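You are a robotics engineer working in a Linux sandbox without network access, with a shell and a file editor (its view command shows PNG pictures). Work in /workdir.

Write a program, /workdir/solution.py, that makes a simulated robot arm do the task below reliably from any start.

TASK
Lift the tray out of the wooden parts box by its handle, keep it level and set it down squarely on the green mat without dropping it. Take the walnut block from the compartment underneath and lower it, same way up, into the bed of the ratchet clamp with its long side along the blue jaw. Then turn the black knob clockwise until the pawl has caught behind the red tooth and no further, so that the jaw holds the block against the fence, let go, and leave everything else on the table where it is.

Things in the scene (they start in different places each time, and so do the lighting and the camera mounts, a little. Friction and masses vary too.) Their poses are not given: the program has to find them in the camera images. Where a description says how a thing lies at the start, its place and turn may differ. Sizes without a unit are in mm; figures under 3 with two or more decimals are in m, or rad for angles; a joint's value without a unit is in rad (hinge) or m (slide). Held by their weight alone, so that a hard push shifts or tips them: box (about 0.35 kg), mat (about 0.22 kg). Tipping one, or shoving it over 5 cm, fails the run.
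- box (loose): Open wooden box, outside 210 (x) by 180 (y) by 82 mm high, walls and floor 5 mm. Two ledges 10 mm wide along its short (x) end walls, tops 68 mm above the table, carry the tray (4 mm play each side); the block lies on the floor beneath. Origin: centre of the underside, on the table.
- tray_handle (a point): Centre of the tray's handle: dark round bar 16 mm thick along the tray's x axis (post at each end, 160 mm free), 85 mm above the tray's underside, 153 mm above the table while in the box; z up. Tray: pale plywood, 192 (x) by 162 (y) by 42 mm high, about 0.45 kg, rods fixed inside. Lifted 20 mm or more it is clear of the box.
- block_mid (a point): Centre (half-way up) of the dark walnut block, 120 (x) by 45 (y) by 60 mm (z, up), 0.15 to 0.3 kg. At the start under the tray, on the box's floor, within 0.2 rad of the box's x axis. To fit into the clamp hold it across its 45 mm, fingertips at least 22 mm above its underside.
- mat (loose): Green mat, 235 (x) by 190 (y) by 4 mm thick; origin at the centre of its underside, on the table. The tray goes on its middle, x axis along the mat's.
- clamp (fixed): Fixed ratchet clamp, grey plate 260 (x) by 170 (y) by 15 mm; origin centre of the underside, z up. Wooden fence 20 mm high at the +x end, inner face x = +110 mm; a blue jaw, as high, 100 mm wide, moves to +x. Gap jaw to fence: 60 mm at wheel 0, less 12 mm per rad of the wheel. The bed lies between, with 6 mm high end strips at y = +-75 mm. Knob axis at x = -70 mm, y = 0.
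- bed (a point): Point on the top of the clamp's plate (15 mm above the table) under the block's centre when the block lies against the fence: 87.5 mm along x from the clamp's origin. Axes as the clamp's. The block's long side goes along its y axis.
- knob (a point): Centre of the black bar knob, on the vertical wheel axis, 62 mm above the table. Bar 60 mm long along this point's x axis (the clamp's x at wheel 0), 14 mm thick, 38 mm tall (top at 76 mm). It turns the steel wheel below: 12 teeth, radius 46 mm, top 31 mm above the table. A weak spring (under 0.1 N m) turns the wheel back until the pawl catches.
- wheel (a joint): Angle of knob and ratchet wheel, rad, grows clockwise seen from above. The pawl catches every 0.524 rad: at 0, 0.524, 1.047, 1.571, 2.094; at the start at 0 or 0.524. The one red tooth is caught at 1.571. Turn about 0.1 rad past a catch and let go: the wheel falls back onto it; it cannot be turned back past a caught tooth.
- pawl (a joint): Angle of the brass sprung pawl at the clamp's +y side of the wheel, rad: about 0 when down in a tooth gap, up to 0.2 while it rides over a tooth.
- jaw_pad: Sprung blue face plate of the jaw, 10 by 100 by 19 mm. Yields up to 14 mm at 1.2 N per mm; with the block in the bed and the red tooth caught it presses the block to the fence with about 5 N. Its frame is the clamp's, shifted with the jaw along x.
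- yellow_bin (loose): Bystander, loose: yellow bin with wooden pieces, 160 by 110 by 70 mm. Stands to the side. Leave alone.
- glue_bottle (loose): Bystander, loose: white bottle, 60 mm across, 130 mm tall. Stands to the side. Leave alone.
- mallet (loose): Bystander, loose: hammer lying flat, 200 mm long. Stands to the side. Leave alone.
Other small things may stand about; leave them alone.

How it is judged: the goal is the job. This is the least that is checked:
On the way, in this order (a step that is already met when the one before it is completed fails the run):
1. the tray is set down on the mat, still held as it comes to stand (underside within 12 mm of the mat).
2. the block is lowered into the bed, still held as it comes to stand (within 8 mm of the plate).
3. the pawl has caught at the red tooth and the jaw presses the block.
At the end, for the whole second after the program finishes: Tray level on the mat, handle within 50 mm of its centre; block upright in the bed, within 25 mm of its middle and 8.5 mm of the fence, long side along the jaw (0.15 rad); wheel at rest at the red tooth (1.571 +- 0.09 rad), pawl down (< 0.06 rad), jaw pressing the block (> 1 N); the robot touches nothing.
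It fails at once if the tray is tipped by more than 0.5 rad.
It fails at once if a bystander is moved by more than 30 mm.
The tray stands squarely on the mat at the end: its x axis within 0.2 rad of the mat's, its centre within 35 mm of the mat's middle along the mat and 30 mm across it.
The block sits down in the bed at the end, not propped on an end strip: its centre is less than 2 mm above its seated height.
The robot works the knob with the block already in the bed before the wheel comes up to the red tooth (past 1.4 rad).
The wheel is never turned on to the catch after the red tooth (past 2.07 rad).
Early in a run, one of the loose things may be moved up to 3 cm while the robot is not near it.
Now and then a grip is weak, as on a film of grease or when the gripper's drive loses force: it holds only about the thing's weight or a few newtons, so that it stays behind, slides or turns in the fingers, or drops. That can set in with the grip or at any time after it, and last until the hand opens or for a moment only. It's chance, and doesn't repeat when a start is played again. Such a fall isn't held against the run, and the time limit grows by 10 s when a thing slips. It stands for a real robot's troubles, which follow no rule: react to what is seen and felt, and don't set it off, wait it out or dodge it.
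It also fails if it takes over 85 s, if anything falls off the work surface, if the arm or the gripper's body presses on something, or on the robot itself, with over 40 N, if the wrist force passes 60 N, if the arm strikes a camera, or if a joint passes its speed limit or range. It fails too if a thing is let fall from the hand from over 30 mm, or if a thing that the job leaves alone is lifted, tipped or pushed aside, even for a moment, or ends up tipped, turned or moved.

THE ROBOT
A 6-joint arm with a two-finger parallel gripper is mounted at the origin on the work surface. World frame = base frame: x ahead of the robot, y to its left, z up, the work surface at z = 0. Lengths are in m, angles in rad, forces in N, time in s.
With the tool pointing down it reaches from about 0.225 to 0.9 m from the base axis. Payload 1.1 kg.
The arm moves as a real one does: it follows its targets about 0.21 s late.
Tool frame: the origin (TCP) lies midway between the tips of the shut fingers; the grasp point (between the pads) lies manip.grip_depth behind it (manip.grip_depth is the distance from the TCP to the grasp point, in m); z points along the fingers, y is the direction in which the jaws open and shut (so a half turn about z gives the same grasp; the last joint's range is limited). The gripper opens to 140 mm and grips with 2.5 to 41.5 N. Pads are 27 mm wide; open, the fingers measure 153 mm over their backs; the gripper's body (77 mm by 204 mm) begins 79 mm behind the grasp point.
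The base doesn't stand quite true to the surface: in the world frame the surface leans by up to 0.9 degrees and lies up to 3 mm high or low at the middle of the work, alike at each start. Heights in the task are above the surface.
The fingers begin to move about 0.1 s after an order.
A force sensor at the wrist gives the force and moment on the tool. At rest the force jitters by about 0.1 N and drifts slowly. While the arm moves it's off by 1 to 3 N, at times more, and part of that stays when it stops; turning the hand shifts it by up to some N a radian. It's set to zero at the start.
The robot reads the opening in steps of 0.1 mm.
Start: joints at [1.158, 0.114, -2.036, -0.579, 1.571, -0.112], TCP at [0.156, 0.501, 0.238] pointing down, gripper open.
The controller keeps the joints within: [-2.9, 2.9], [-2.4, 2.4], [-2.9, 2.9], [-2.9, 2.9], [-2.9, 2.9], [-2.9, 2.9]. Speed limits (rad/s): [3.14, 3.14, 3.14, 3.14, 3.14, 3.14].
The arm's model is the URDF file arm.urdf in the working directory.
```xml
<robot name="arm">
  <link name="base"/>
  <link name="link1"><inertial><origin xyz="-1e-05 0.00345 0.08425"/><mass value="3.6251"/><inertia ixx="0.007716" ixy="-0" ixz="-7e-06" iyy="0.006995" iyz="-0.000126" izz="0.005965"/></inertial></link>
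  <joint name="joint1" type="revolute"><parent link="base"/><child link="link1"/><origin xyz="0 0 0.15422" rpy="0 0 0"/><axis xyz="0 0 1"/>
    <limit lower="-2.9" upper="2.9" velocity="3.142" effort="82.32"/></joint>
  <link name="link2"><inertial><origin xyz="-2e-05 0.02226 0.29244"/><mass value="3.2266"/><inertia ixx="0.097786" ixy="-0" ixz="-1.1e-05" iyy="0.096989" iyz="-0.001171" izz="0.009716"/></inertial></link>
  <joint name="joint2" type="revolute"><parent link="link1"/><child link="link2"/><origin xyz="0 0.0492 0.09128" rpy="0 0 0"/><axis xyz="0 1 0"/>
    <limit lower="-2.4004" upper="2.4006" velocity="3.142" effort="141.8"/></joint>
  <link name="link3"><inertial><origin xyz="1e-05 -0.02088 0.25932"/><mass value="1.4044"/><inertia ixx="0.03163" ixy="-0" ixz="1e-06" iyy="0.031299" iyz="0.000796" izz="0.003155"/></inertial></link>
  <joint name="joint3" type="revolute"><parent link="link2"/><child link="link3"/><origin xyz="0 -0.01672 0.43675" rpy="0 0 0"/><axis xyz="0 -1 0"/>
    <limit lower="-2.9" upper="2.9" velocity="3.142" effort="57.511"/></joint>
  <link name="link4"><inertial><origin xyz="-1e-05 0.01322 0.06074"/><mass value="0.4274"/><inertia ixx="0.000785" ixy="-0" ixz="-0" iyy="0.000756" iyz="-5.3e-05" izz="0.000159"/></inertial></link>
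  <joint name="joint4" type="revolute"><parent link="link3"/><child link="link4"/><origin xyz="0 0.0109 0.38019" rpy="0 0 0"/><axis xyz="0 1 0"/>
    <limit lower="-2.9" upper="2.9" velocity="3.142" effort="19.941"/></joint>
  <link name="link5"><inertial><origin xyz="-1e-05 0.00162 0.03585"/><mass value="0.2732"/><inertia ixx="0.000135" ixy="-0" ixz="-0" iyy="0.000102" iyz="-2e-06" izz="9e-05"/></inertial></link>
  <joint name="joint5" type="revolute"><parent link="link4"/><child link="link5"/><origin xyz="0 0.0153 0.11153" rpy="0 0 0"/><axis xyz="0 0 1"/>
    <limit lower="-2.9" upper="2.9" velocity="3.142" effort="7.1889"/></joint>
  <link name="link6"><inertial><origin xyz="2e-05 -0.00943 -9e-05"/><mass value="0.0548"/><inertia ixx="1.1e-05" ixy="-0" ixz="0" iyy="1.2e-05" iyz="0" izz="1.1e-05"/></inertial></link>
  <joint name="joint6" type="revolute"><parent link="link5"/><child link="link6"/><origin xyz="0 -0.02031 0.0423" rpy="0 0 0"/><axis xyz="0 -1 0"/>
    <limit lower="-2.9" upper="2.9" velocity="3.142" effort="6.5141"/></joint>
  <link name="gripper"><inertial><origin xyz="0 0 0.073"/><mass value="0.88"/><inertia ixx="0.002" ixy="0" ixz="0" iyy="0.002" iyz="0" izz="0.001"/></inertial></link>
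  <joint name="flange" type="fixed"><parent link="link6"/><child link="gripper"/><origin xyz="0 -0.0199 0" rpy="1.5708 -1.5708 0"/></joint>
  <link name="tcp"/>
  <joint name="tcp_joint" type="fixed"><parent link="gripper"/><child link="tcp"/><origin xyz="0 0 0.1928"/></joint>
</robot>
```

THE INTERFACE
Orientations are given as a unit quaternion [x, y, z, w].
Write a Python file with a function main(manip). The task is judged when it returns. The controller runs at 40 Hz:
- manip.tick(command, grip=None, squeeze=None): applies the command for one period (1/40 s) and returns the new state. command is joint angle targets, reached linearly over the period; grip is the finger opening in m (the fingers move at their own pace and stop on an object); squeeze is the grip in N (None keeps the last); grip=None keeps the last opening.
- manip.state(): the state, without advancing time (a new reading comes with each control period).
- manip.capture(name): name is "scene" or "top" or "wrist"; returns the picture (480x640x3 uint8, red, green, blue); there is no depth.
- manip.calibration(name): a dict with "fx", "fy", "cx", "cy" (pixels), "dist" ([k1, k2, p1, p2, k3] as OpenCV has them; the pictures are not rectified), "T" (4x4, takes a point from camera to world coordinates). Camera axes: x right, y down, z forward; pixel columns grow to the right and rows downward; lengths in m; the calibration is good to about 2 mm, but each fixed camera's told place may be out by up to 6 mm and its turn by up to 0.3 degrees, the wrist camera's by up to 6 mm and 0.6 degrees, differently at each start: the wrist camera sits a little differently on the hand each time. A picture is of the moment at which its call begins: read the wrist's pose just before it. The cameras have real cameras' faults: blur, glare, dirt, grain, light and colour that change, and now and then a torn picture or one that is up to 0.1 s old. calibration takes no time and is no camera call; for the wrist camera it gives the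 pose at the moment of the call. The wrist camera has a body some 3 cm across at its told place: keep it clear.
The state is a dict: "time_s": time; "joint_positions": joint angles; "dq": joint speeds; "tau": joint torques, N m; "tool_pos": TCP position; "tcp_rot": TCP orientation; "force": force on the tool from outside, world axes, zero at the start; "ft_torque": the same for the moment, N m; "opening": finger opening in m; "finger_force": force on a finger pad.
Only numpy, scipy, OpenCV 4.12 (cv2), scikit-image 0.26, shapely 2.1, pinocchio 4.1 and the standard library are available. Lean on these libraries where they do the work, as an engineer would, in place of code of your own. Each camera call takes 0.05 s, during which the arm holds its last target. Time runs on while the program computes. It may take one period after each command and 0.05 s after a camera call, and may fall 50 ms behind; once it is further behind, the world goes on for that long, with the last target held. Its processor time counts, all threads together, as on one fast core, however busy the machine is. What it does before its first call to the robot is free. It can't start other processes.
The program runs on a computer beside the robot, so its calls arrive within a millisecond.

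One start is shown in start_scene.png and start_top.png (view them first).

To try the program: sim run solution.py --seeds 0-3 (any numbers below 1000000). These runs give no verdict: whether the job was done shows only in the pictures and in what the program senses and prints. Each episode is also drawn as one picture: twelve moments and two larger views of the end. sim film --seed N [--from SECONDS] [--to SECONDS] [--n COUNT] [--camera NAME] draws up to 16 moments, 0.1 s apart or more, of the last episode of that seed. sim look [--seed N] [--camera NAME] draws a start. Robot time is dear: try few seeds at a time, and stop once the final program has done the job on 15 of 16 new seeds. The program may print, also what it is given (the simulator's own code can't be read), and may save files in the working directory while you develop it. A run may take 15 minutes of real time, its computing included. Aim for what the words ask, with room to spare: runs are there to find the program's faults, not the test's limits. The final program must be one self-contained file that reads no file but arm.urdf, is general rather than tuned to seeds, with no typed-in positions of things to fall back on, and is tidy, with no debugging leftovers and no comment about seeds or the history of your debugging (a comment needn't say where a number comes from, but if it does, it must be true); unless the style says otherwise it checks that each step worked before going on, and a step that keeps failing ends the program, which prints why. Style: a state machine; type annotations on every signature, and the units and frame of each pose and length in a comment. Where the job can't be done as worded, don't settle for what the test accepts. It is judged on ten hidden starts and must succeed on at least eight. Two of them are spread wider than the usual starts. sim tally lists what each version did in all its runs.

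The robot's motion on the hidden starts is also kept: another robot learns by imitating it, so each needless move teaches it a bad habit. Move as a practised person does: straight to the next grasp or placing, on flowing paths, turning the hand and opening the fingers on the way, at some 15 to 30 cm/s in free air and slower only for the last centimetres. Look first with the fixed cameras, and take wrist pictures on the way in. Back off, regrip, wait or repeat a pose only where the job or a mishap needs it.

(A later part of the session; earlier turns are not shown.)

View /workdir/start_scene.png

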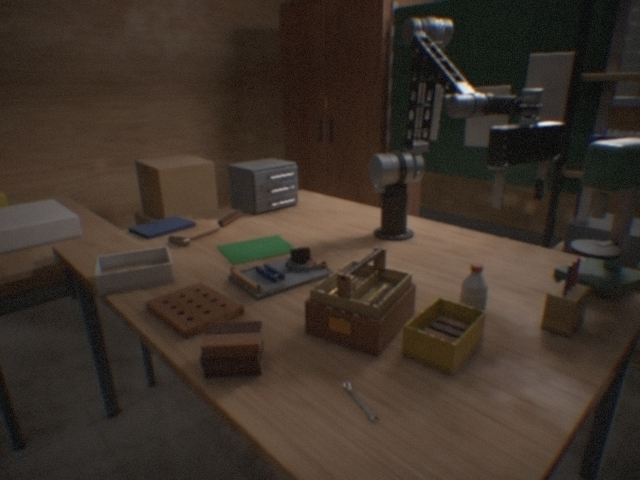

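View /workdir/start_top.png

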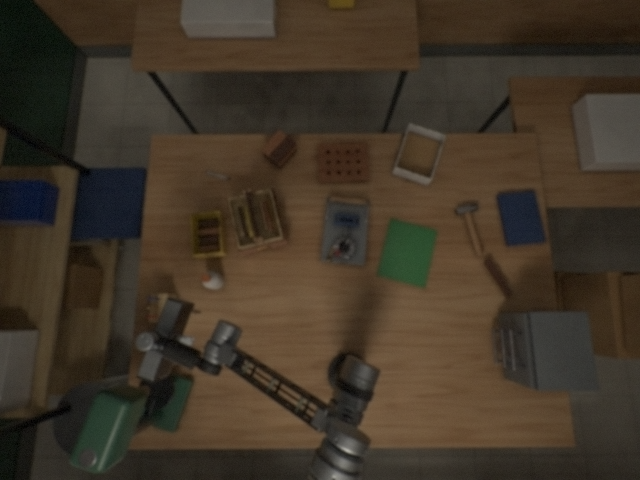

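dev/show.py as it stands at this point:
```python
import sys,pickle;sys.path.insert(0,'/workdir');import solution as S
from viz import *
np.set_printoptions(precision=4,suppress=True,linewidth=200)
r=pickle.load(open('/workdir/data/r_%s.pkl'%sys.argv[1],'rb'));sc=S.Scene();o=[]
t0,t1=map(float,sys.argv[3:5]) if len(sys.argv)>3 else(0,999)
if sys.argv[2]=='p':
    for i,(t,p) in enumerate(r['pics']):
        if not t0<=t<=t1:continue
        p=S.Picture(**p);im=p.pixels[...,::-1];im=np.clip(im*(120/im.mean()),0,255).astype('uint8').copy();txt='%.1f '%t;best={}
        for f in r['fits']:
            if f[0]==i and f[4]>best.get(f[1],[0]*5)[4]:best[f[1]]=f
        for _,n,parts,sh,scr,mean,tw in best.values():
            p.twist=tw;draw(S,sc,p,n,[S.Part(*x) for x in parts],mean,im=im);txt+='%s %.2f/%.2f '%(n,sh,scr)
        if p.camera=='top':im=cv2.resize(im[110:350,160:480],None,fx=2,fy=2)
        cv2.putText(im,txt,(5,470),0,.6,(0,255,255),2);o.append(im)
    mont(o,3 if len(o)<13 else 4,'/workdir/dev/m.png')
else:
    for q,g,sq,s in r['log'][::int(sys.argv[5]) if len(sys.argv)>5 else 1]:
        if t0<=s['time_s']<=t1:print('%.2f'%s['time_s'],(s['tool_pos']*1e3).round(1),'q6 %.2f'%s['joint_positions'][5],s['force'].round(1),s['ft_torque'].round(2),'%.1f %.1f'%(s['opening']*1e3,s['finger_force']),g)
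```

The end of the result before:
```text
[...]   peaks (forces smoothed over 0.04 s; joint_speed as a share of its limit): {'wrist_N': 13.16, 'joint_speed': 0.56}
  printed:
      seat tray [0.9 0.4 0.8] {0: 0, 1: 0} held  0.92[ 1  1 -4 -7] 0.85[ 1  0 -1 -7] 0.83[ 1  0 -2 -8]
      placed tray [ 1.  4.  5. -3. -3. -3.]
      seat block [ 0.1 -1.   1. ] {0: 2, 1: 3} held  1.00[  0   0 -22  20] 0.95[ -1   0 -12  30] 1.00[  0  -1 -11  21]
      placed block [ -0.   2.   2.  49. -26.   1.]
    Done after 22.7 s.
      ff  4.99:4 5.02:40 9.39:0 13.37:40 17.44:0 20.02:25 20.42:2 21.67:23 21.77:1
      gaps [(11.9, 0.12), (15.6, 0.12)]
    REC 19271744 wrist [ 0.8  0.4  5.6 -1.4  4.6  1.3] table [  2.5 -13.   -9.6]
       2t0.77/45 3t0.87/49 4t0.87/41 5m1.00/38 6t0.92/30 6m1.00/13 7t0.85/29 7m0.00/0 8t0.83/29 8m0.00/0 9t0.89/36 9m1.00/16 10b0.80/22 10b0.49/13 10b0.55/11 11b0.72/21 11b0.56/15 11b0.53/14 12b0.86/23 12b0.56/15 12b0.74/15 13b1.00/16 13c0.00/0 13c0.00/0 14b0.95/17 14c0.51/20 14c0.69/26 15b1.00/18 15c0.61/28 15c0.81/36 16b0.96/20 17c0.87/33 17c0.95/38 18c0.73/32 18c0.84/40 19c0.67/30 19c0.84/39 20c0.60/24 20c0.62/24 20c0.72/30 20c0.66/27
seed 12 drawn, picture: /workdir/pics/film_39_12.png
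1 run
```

```bash
cd /workdir/dev; python show.py 19223974 l 7.0 8.1 2; python show.py 19223974 l 18.8 19.8 4;python show.py 19223974 l 21.8 22.6 3; python show.py 19223974 p 15 23.9; python - <<'E'
import pickle,numpy as np
np.set_printoptions(precision=0,suppress=True,linewidth=200)
r=pickle.load(open('/workdir/data/r_19223974.pkl','rb'));b={}
for f in r['fits']:
    if f[4]>b.get(f[:2],[0]*5)[4]:b[f[:2]]=f
for k,f in b.items():
    if k[1] in('mat','block','clamp'):print(k,round(f[3],2),f[5][{'mat':slice(30,36),'clamp':slice(36,42),'block':slice(42,48)}[k[1]]]*1e3,f[5][:6]*1e3,f[5][14:17]*1e3,round(f[5][-1],3))
E
```

View /workdir/dev/m.png

View /workdir/pics/film_38_11.png

```text
7.00 [ 500.3 -179.8   87.5] q6 -0.42 [-1.2  1.5 -5.2] [-0.03 -0.01  0.01] 14.4 39.8 0.0
7.05 [ 500.5 -180.1   85.2] q6 -0.42 [-1.4  1.6 -4.8] [-0.04 -0.    0.03] 14.4 39.8 0.0
7.10 [ 500.8 -180.3   83.5] q6 -0.42 [-1.7  0.8 -4.4] [-0.03 -0.03  0.02] 14.4 39.8 0.0
7.15 [ 501.1 -180.6   81.9] q6 -0.42 [-1.2  1.4 -4.1] [-0.03 -0.04  0.01] 14.4 39.8 0.0
7.20 [ 501.2 -180.7   80.2] q6 -0.42 [-1.3  1.  -4.3] [-0.03 -0.03  0.01] 14.4 39.8 0.0
7.25 [ 501.1 -180.7   78.2] q6 -0.42 [-0.6  1.6 -4.3] [-0.02 -0.03  0.02] 14.4 39.8 0.0
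7.30 [ 501.  -180.7   76.1] q6 -0.42 [-1.4  0.6 -4.6] [-0.04 -0.02  0.02] 14.4 39.8 0.0
7.35 [ 500.8 -180.7   74.1] q6 -0.42 [-1.2  1.2 -5.7] [-0.01 -0.01  0.02] 14.4 39.8 0.0
7.40 [ 500.6 -180.6   72.2] q6 -0.42 [-1.5  1.5 -5. ] [-0.02 -0.03  0.02] 14.4 39.8 0.0
7.45 [ 500.6 -180.7   70.7] q6 -0.42 [-13.4   7.6  20.4] [1.07 2.23 0.04] 14.4 39.7 0.0
7.50 [ 501.6 -181.2   70.7] q6 -0.42 [-6.5  3.8  9.9] [0.48 0.98 0.02] 14.4 39.7 0.0
7.55 [ 502.  -181.4   70.7] q6 -0.42 [-5.6  3.2  9.3] [0.41 0.82 0.02] 14.4 39.7 0.0
7.60 [ 502.  -181.3   70.7] q6 -0.42 [-2.5  1.7  3.4] [0.17 0.28 0.02] 14.4 39.8 0.0
7.65 [ 501.9 -181.3   70.7] q6 -0.42 [0.5 0.6 0. ] [-0.09 -0.26  0.02] 14.4 39.9 0.0
7.70 [ 501.8 -181.3   70.7] q6 -0.42 [0.3 0.4 0.1] [-0.13 -0.26  0.03] 14.4 39.9 0.0
7.75 [ 501.5 -181.2   70.7] q6 -0.42 [ 0.4  0.2 -0.1] [-0.14 -0.26  0.02] 14.4 39.9 0.0
7.85 [ 501.2 -181.    70.7] q6 -0.42 [ 0.3  0.5 -1.1] [-0.14 -0.23  0.02] 14.4 39.9 0.0
7.90 [ 501.1 -180.9   70.7] q6 -0.42 [-0.1  0.4 -1.2] [-0.14 -0.23  0.02] 14.4 39.9 0.0
7.95 [ 500.9 -180.9   70.7] q6 -0.42 [-0.2  0.8 -1.7] [-0.14 -0.22  0.01] 14.4 39.9 0.0
8.00 [ 500.5 -180.6   70.7] q6 -0.42 [-0.8  0.9 -3.4] [-0.09 -0.12  0.01] 14.4 39.9 0.0
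8.05 [ 499.7 -180.2   71. ] q6 -0.42 [-1.6  0.8 -5.4] [-0.02 -0.04  0.01] 14.4 40.0 0.0
8.10 [ 498.9 -179.9   72.6] q6 -0.42 [-1.   1.2 -5.4] [-0.03 -0.03  0.02] 14.4 40.0 0.0
18.82 [603.7 244.   36.4] q6 0.50 [-1.1  1.3  0.1] [-0.14 -0.    0.02] 70.0 0.0 0.07
18.93 [603.7 245.   31.2] q6 0.50 [-1.6  1.3  0. ] [-0.14  0.01  0.01] 70.0 0.0 0.0
19.02 [604.6 245.7  30.4] q6 0.50 [-1.7  1.3  0. ] [-0.14  0.01  0.01] 68.4 0.0 0.0
19.12 [605.  245.8  30.2] q6 0.50 [-1.5 -0.4 -0.4] [-0.31 -0.01 -0.  ] 51.6 0.2 0.0
19.23 [605.3 246.1  30.3] q6 0.50 [-2.2  0.6  2.6] [-0.28  0.29  0.01] 49.2 38.1 0.0
19.32 [605.5 246.2  30.3] q6 0.50 [-2.7  0.5  3.9] [-0.31  0.35  0.03] 49.2 38.2 0.0
19.43 [605.5 246.2  30.3] q6 0.50 [-2.4  0.5  3.3] [-0.32  0.31  0.01] 49.2 38.2 0.0
19.52 [604.3 246.   31.2] q6 0.50 [-1.7  0.8 -2.3] [-0.19  0.04  0.01] 49.1 37.8 0.0
19.62 [603.6 245.9  39.5] q6 0.50 [-1.5  0.5 -2.5] [-0.2   0.01  0.01] 49.1 37.8 0.0
19.73 [603.9 246.   55.4] q6 0.50 [-1.1  0.4 -2.3] [-0.19  0.01  0.  ] 49.1 37.8 0.0
21.80 [608.7   1.7  97.8] q6 1.59 [-0.4  1.7 -1.6] [-0.   -0.03  0.  ] 49.1 37.8 0.0
21.88 [608.2   1.9  86.1] q6 1.59 [-0.3  3.9 -1.8] [0.01 0.   0.01] 49.1 37.8 0.0
21.95 [607.9   2.5  78.2] q6 1.59 [-0.5  3.4 -1.8] [0.03 0.   0.  ] 49.1 37.8 0.0
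22.02 [608.2   3.   74.1] q6 1.59 [-0.3  3.6 -1.7] [ 0.03 -0.    0.02] 49.1 37.8 0.0
22.10 [608.8   3.2  71.7] q6 1.59 [-0.1  2.7 -1.4] [ 0.04 -0.01  0.01] 49.1 37.8 0.0
22.18 [609.1   3.3  69. ] q6 1.59 [ 0.   2.8 -0.6] [ 0.02 -0.01  0.01] 49.1 37.8 0.0
22.25 [609.    3.4  65.7] q6 1.58 [ 0.7  2.7 -1.9] [0.03 0.   0.01] 49.1 37.8 0.0
22.32 [608.9   3.4  62. ] q6 1.58 [-0.6  2.4  1.1] [0.03 0.12 0.  ] 49.1 38.0 0.0
22.45 [609.6   3.2  57.1] q6 1.58 [ 1.4  3.  -2. ] [-0.   -0.12 -0.03] 47.5 38.4 0.0
22.52 [608.2   3.3  53.4] q6 1.58 [ 1.6  3.  -3.4] [ 0.02 -0.34 -0.04] 47.5 38.4 0.0
22.60 [608.    3.4  54.7] q6 1.58 [ 2.   3.  -2.8] [ 0.   -0.5  -0.01] 47.5 38.3 0.0
(1, 'mat') 0.98 [ 495. -204.    0.    0.    0.  -63.] [-1. -4. -2.  2. -2. -1.] [-0.  1.  1.] 0.0
(1, 'clamp') 0.66 [516.  16.   0.   0.   0. -72.] [-1. -4. -2.  2. -2. -1.] [-0.  1.  1.] 0.0
(5, 'mat') 1.0 [ 491. -178.    0.    0.    0.  -55.] [ 0. -4. -1. -2. -6. -1.] [ 1.  2. -3.] 0.0
(6, 'mat') 1.0 [ 501. -181.    0.    0.    0.  -55.] [-0. -4. -1. -2. -5. -1.] [ 2. -0. -2.] -0.0
(7, 'mat') 0.73 [ 501. -181.    0.    0.    0.  -52.] [-0. -4. -1. -2. -5. -1.] [ 2. -0. -2.] 0.0
(8, 'mat') 0.64 [ 500. -181.    0.    0.    0.  -38.] [-0. -4. -1. -2. -5. -1.] [ 2. -0. -2.] 0.0
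(9, 'mat') 0.61 [ 495. -177.    0.    0.    0.  -39.] [-0. -5. -1. -2. -5. -1.] [ 2. -0. -2.] 0.0
(10, 'mat') 1.0 [ 502. -180.    0.    0.    0.  -46.] [-0. -5. -1. -2. -5. -1.] [ 2. -0. -2.] -0.0
(11, 'mat') 0.64 [ 502. -180.    0.    0.    0.  -44.] [-0. -5. -1. -2. -5. -1.] [ 2. -0. -2.] -0.0
(12, 'mat') 1.0 [ 503. -181.    0.    0.    0.  -44.] [-0. -5. -1. -2. -5. -1.] [ 2. -1. -2.] 0.014
(13, 'block') 0.8 [ 609.  242.    5.    0.    0. -276.] [-0. -5. -1. -3. -6. -1.] [ 2. -1. -2.] -0.001
(14, 'block') 0.7 [ 609.  242.    5.    0.    0. -278.] [-0. -5. -1. -3. -6. -1.] [ 2. -1. -1.] 0.0
(15, 'block') 0.72 [ 610.  242.    5.    0.    0. -275.] [-0. -5. -1. -3. -5. -1.] [ 2. -1. -1.] 0.026
(16, 'block') 0.83 [ 603.  250.   -4.  159.  -30. -287.] [-0. -5. -1. -3. -5. -1.] [ 2. -1. -1.] -0.0
(17, 'block') 0.8 [ 605.  250.   -2.  157.  -31. -260.] [-0. -5. -1. -3. -5. -1.] [ 2. -1. -1.] -0.001
(18, 'block') 0.83 [ 606.  251.   -1.  157.  -30. -254.] [-0. -5. -1. -3. -5. -1.] [ 2. -1. -1.] 0.001
(19, 'block') 0.95 [  600.   116.   128.    66.    69. -1047.] [-0. -5. -1. -3. -6. -1.] [ 2. -1. -1.] 0.0
(19, 'clamp') 0.73 [ 523.    9.   -0.    0.    0. -102.] [-0. -5. -1. -5. -5. -0.] [ 2. -2. -3.] 0.026
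(20, 'block') 1.0 [  601.    27.   128.    47.    71. -1558.] [-0. -5. -1. -5. -5. -0.] [ 2. -2. -2.] 0.0
(20, 'clamp') 0.78 [526.  10.  -0.   0.   0. -94.] [-0. -5. -1. -5. -4. -1.] [ 2. -3. -4.] 0.061
(21, 'block') 1.0 [  608.     7.   109.    27.    65. -1659.] [-0. -5. -1. -5. -4. -0.] [ 2. -3. -4.] 0.0
(21, 'clamp') 0.76 [526.  12.  -0.   0.   0. -79.] [-0. -5. -1. -5. -4. -1.] [ 2. -3. -6.] 0.076
(22, 'block') 0.89 [  610.     5.    32.    10.    61. -1645.] [-0. -5. -1. -5. -4.  0.] [ 2. -3. -5.] 0.0
(23, 'block') 1.0 [  609.     7.   105.    23.    53. -1647.] [-0. -5. -1. -5. -4. -0.] [ 2. -3. -6.] 0.0
(23, 'clamp') 0.77 [526.  12.  -0.   0.   0. -79.] [-0. -5. -1. -5. -4. -1.] [ 2. -3. -6.] 0.038
(24, 'block') 0.86 [  609.    12.   125.    16.    49. -1647.] [-0. -5. -1. -5. -4. -0.] [ 2. -3. -6.] 0.0
(24, 'clamp') 0.84 [526.  12.  -0.   0.   0. -79.] [-0. -5. -1. -5. -4. -1.] [ 2. -4. -6.] -0.001
(25, 'block') 0.95 [  608.     4.    35.     1.    70. -1648.] [-0. -5. -1. -5. -4. -0.] [ 2. -4. -6.] 0.0
(26, 'block') 0.82 [  609.     6.   111.     1.    56. -1650.] [-0. -5. -1. -5. -4. -1.] [ 2. -4. -6.] 0.0
(26, 'clamp') 0.81 [526.  12.  -0.   0.   0. -79.] [-0. -5. -1. -5. -4. -1.] [ 2. -4. -6.] -0.001
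(27, 'block') 1.0 [  607.    11.   129.     4.    75. -1650.] [-0. -5. -1. -5. -4. -1.] [ 2. -4. -6.] 0.0
(27, 'clamp') 0.84 [526.  12.  -0.   0.   0. -79.] [-0. -5. -1. -5. -3. -1.] [ 2. -4. -6.] -0.0
(28, 'block') 0.91 [  607.     6.    18.    11.    16. -1645.] [-0. -5. -1. -5. -4. -0.] [ 2. -4. -7.] -0.003
(29, 'clamp') 0.93 [526.  12.  -0.   0.   0. -77.] [-0. -5. -1. -5. -4. -0.] [ 2. -4. -6.] 0.04
(30, 'clamp') 0.9 [526.  11.  -0.   0.   0. -75.] [-0. -5. -1. -5. -4. -0.] [ 2. -4. -7.] -0.003
(31, 'clamp') 0.91 [527.  11.  -0.   0.   0. -77.] [-0. -5. -1. -5. -4. -0.] [ 1. -4. -7.] 0.001
(32, 'clamp') 0.76 [528.  12.  -0.   0.   0. -79.] [-1. -5. -1. -4. -3. -1.] [ 2. -5. -7.] 0.033
```

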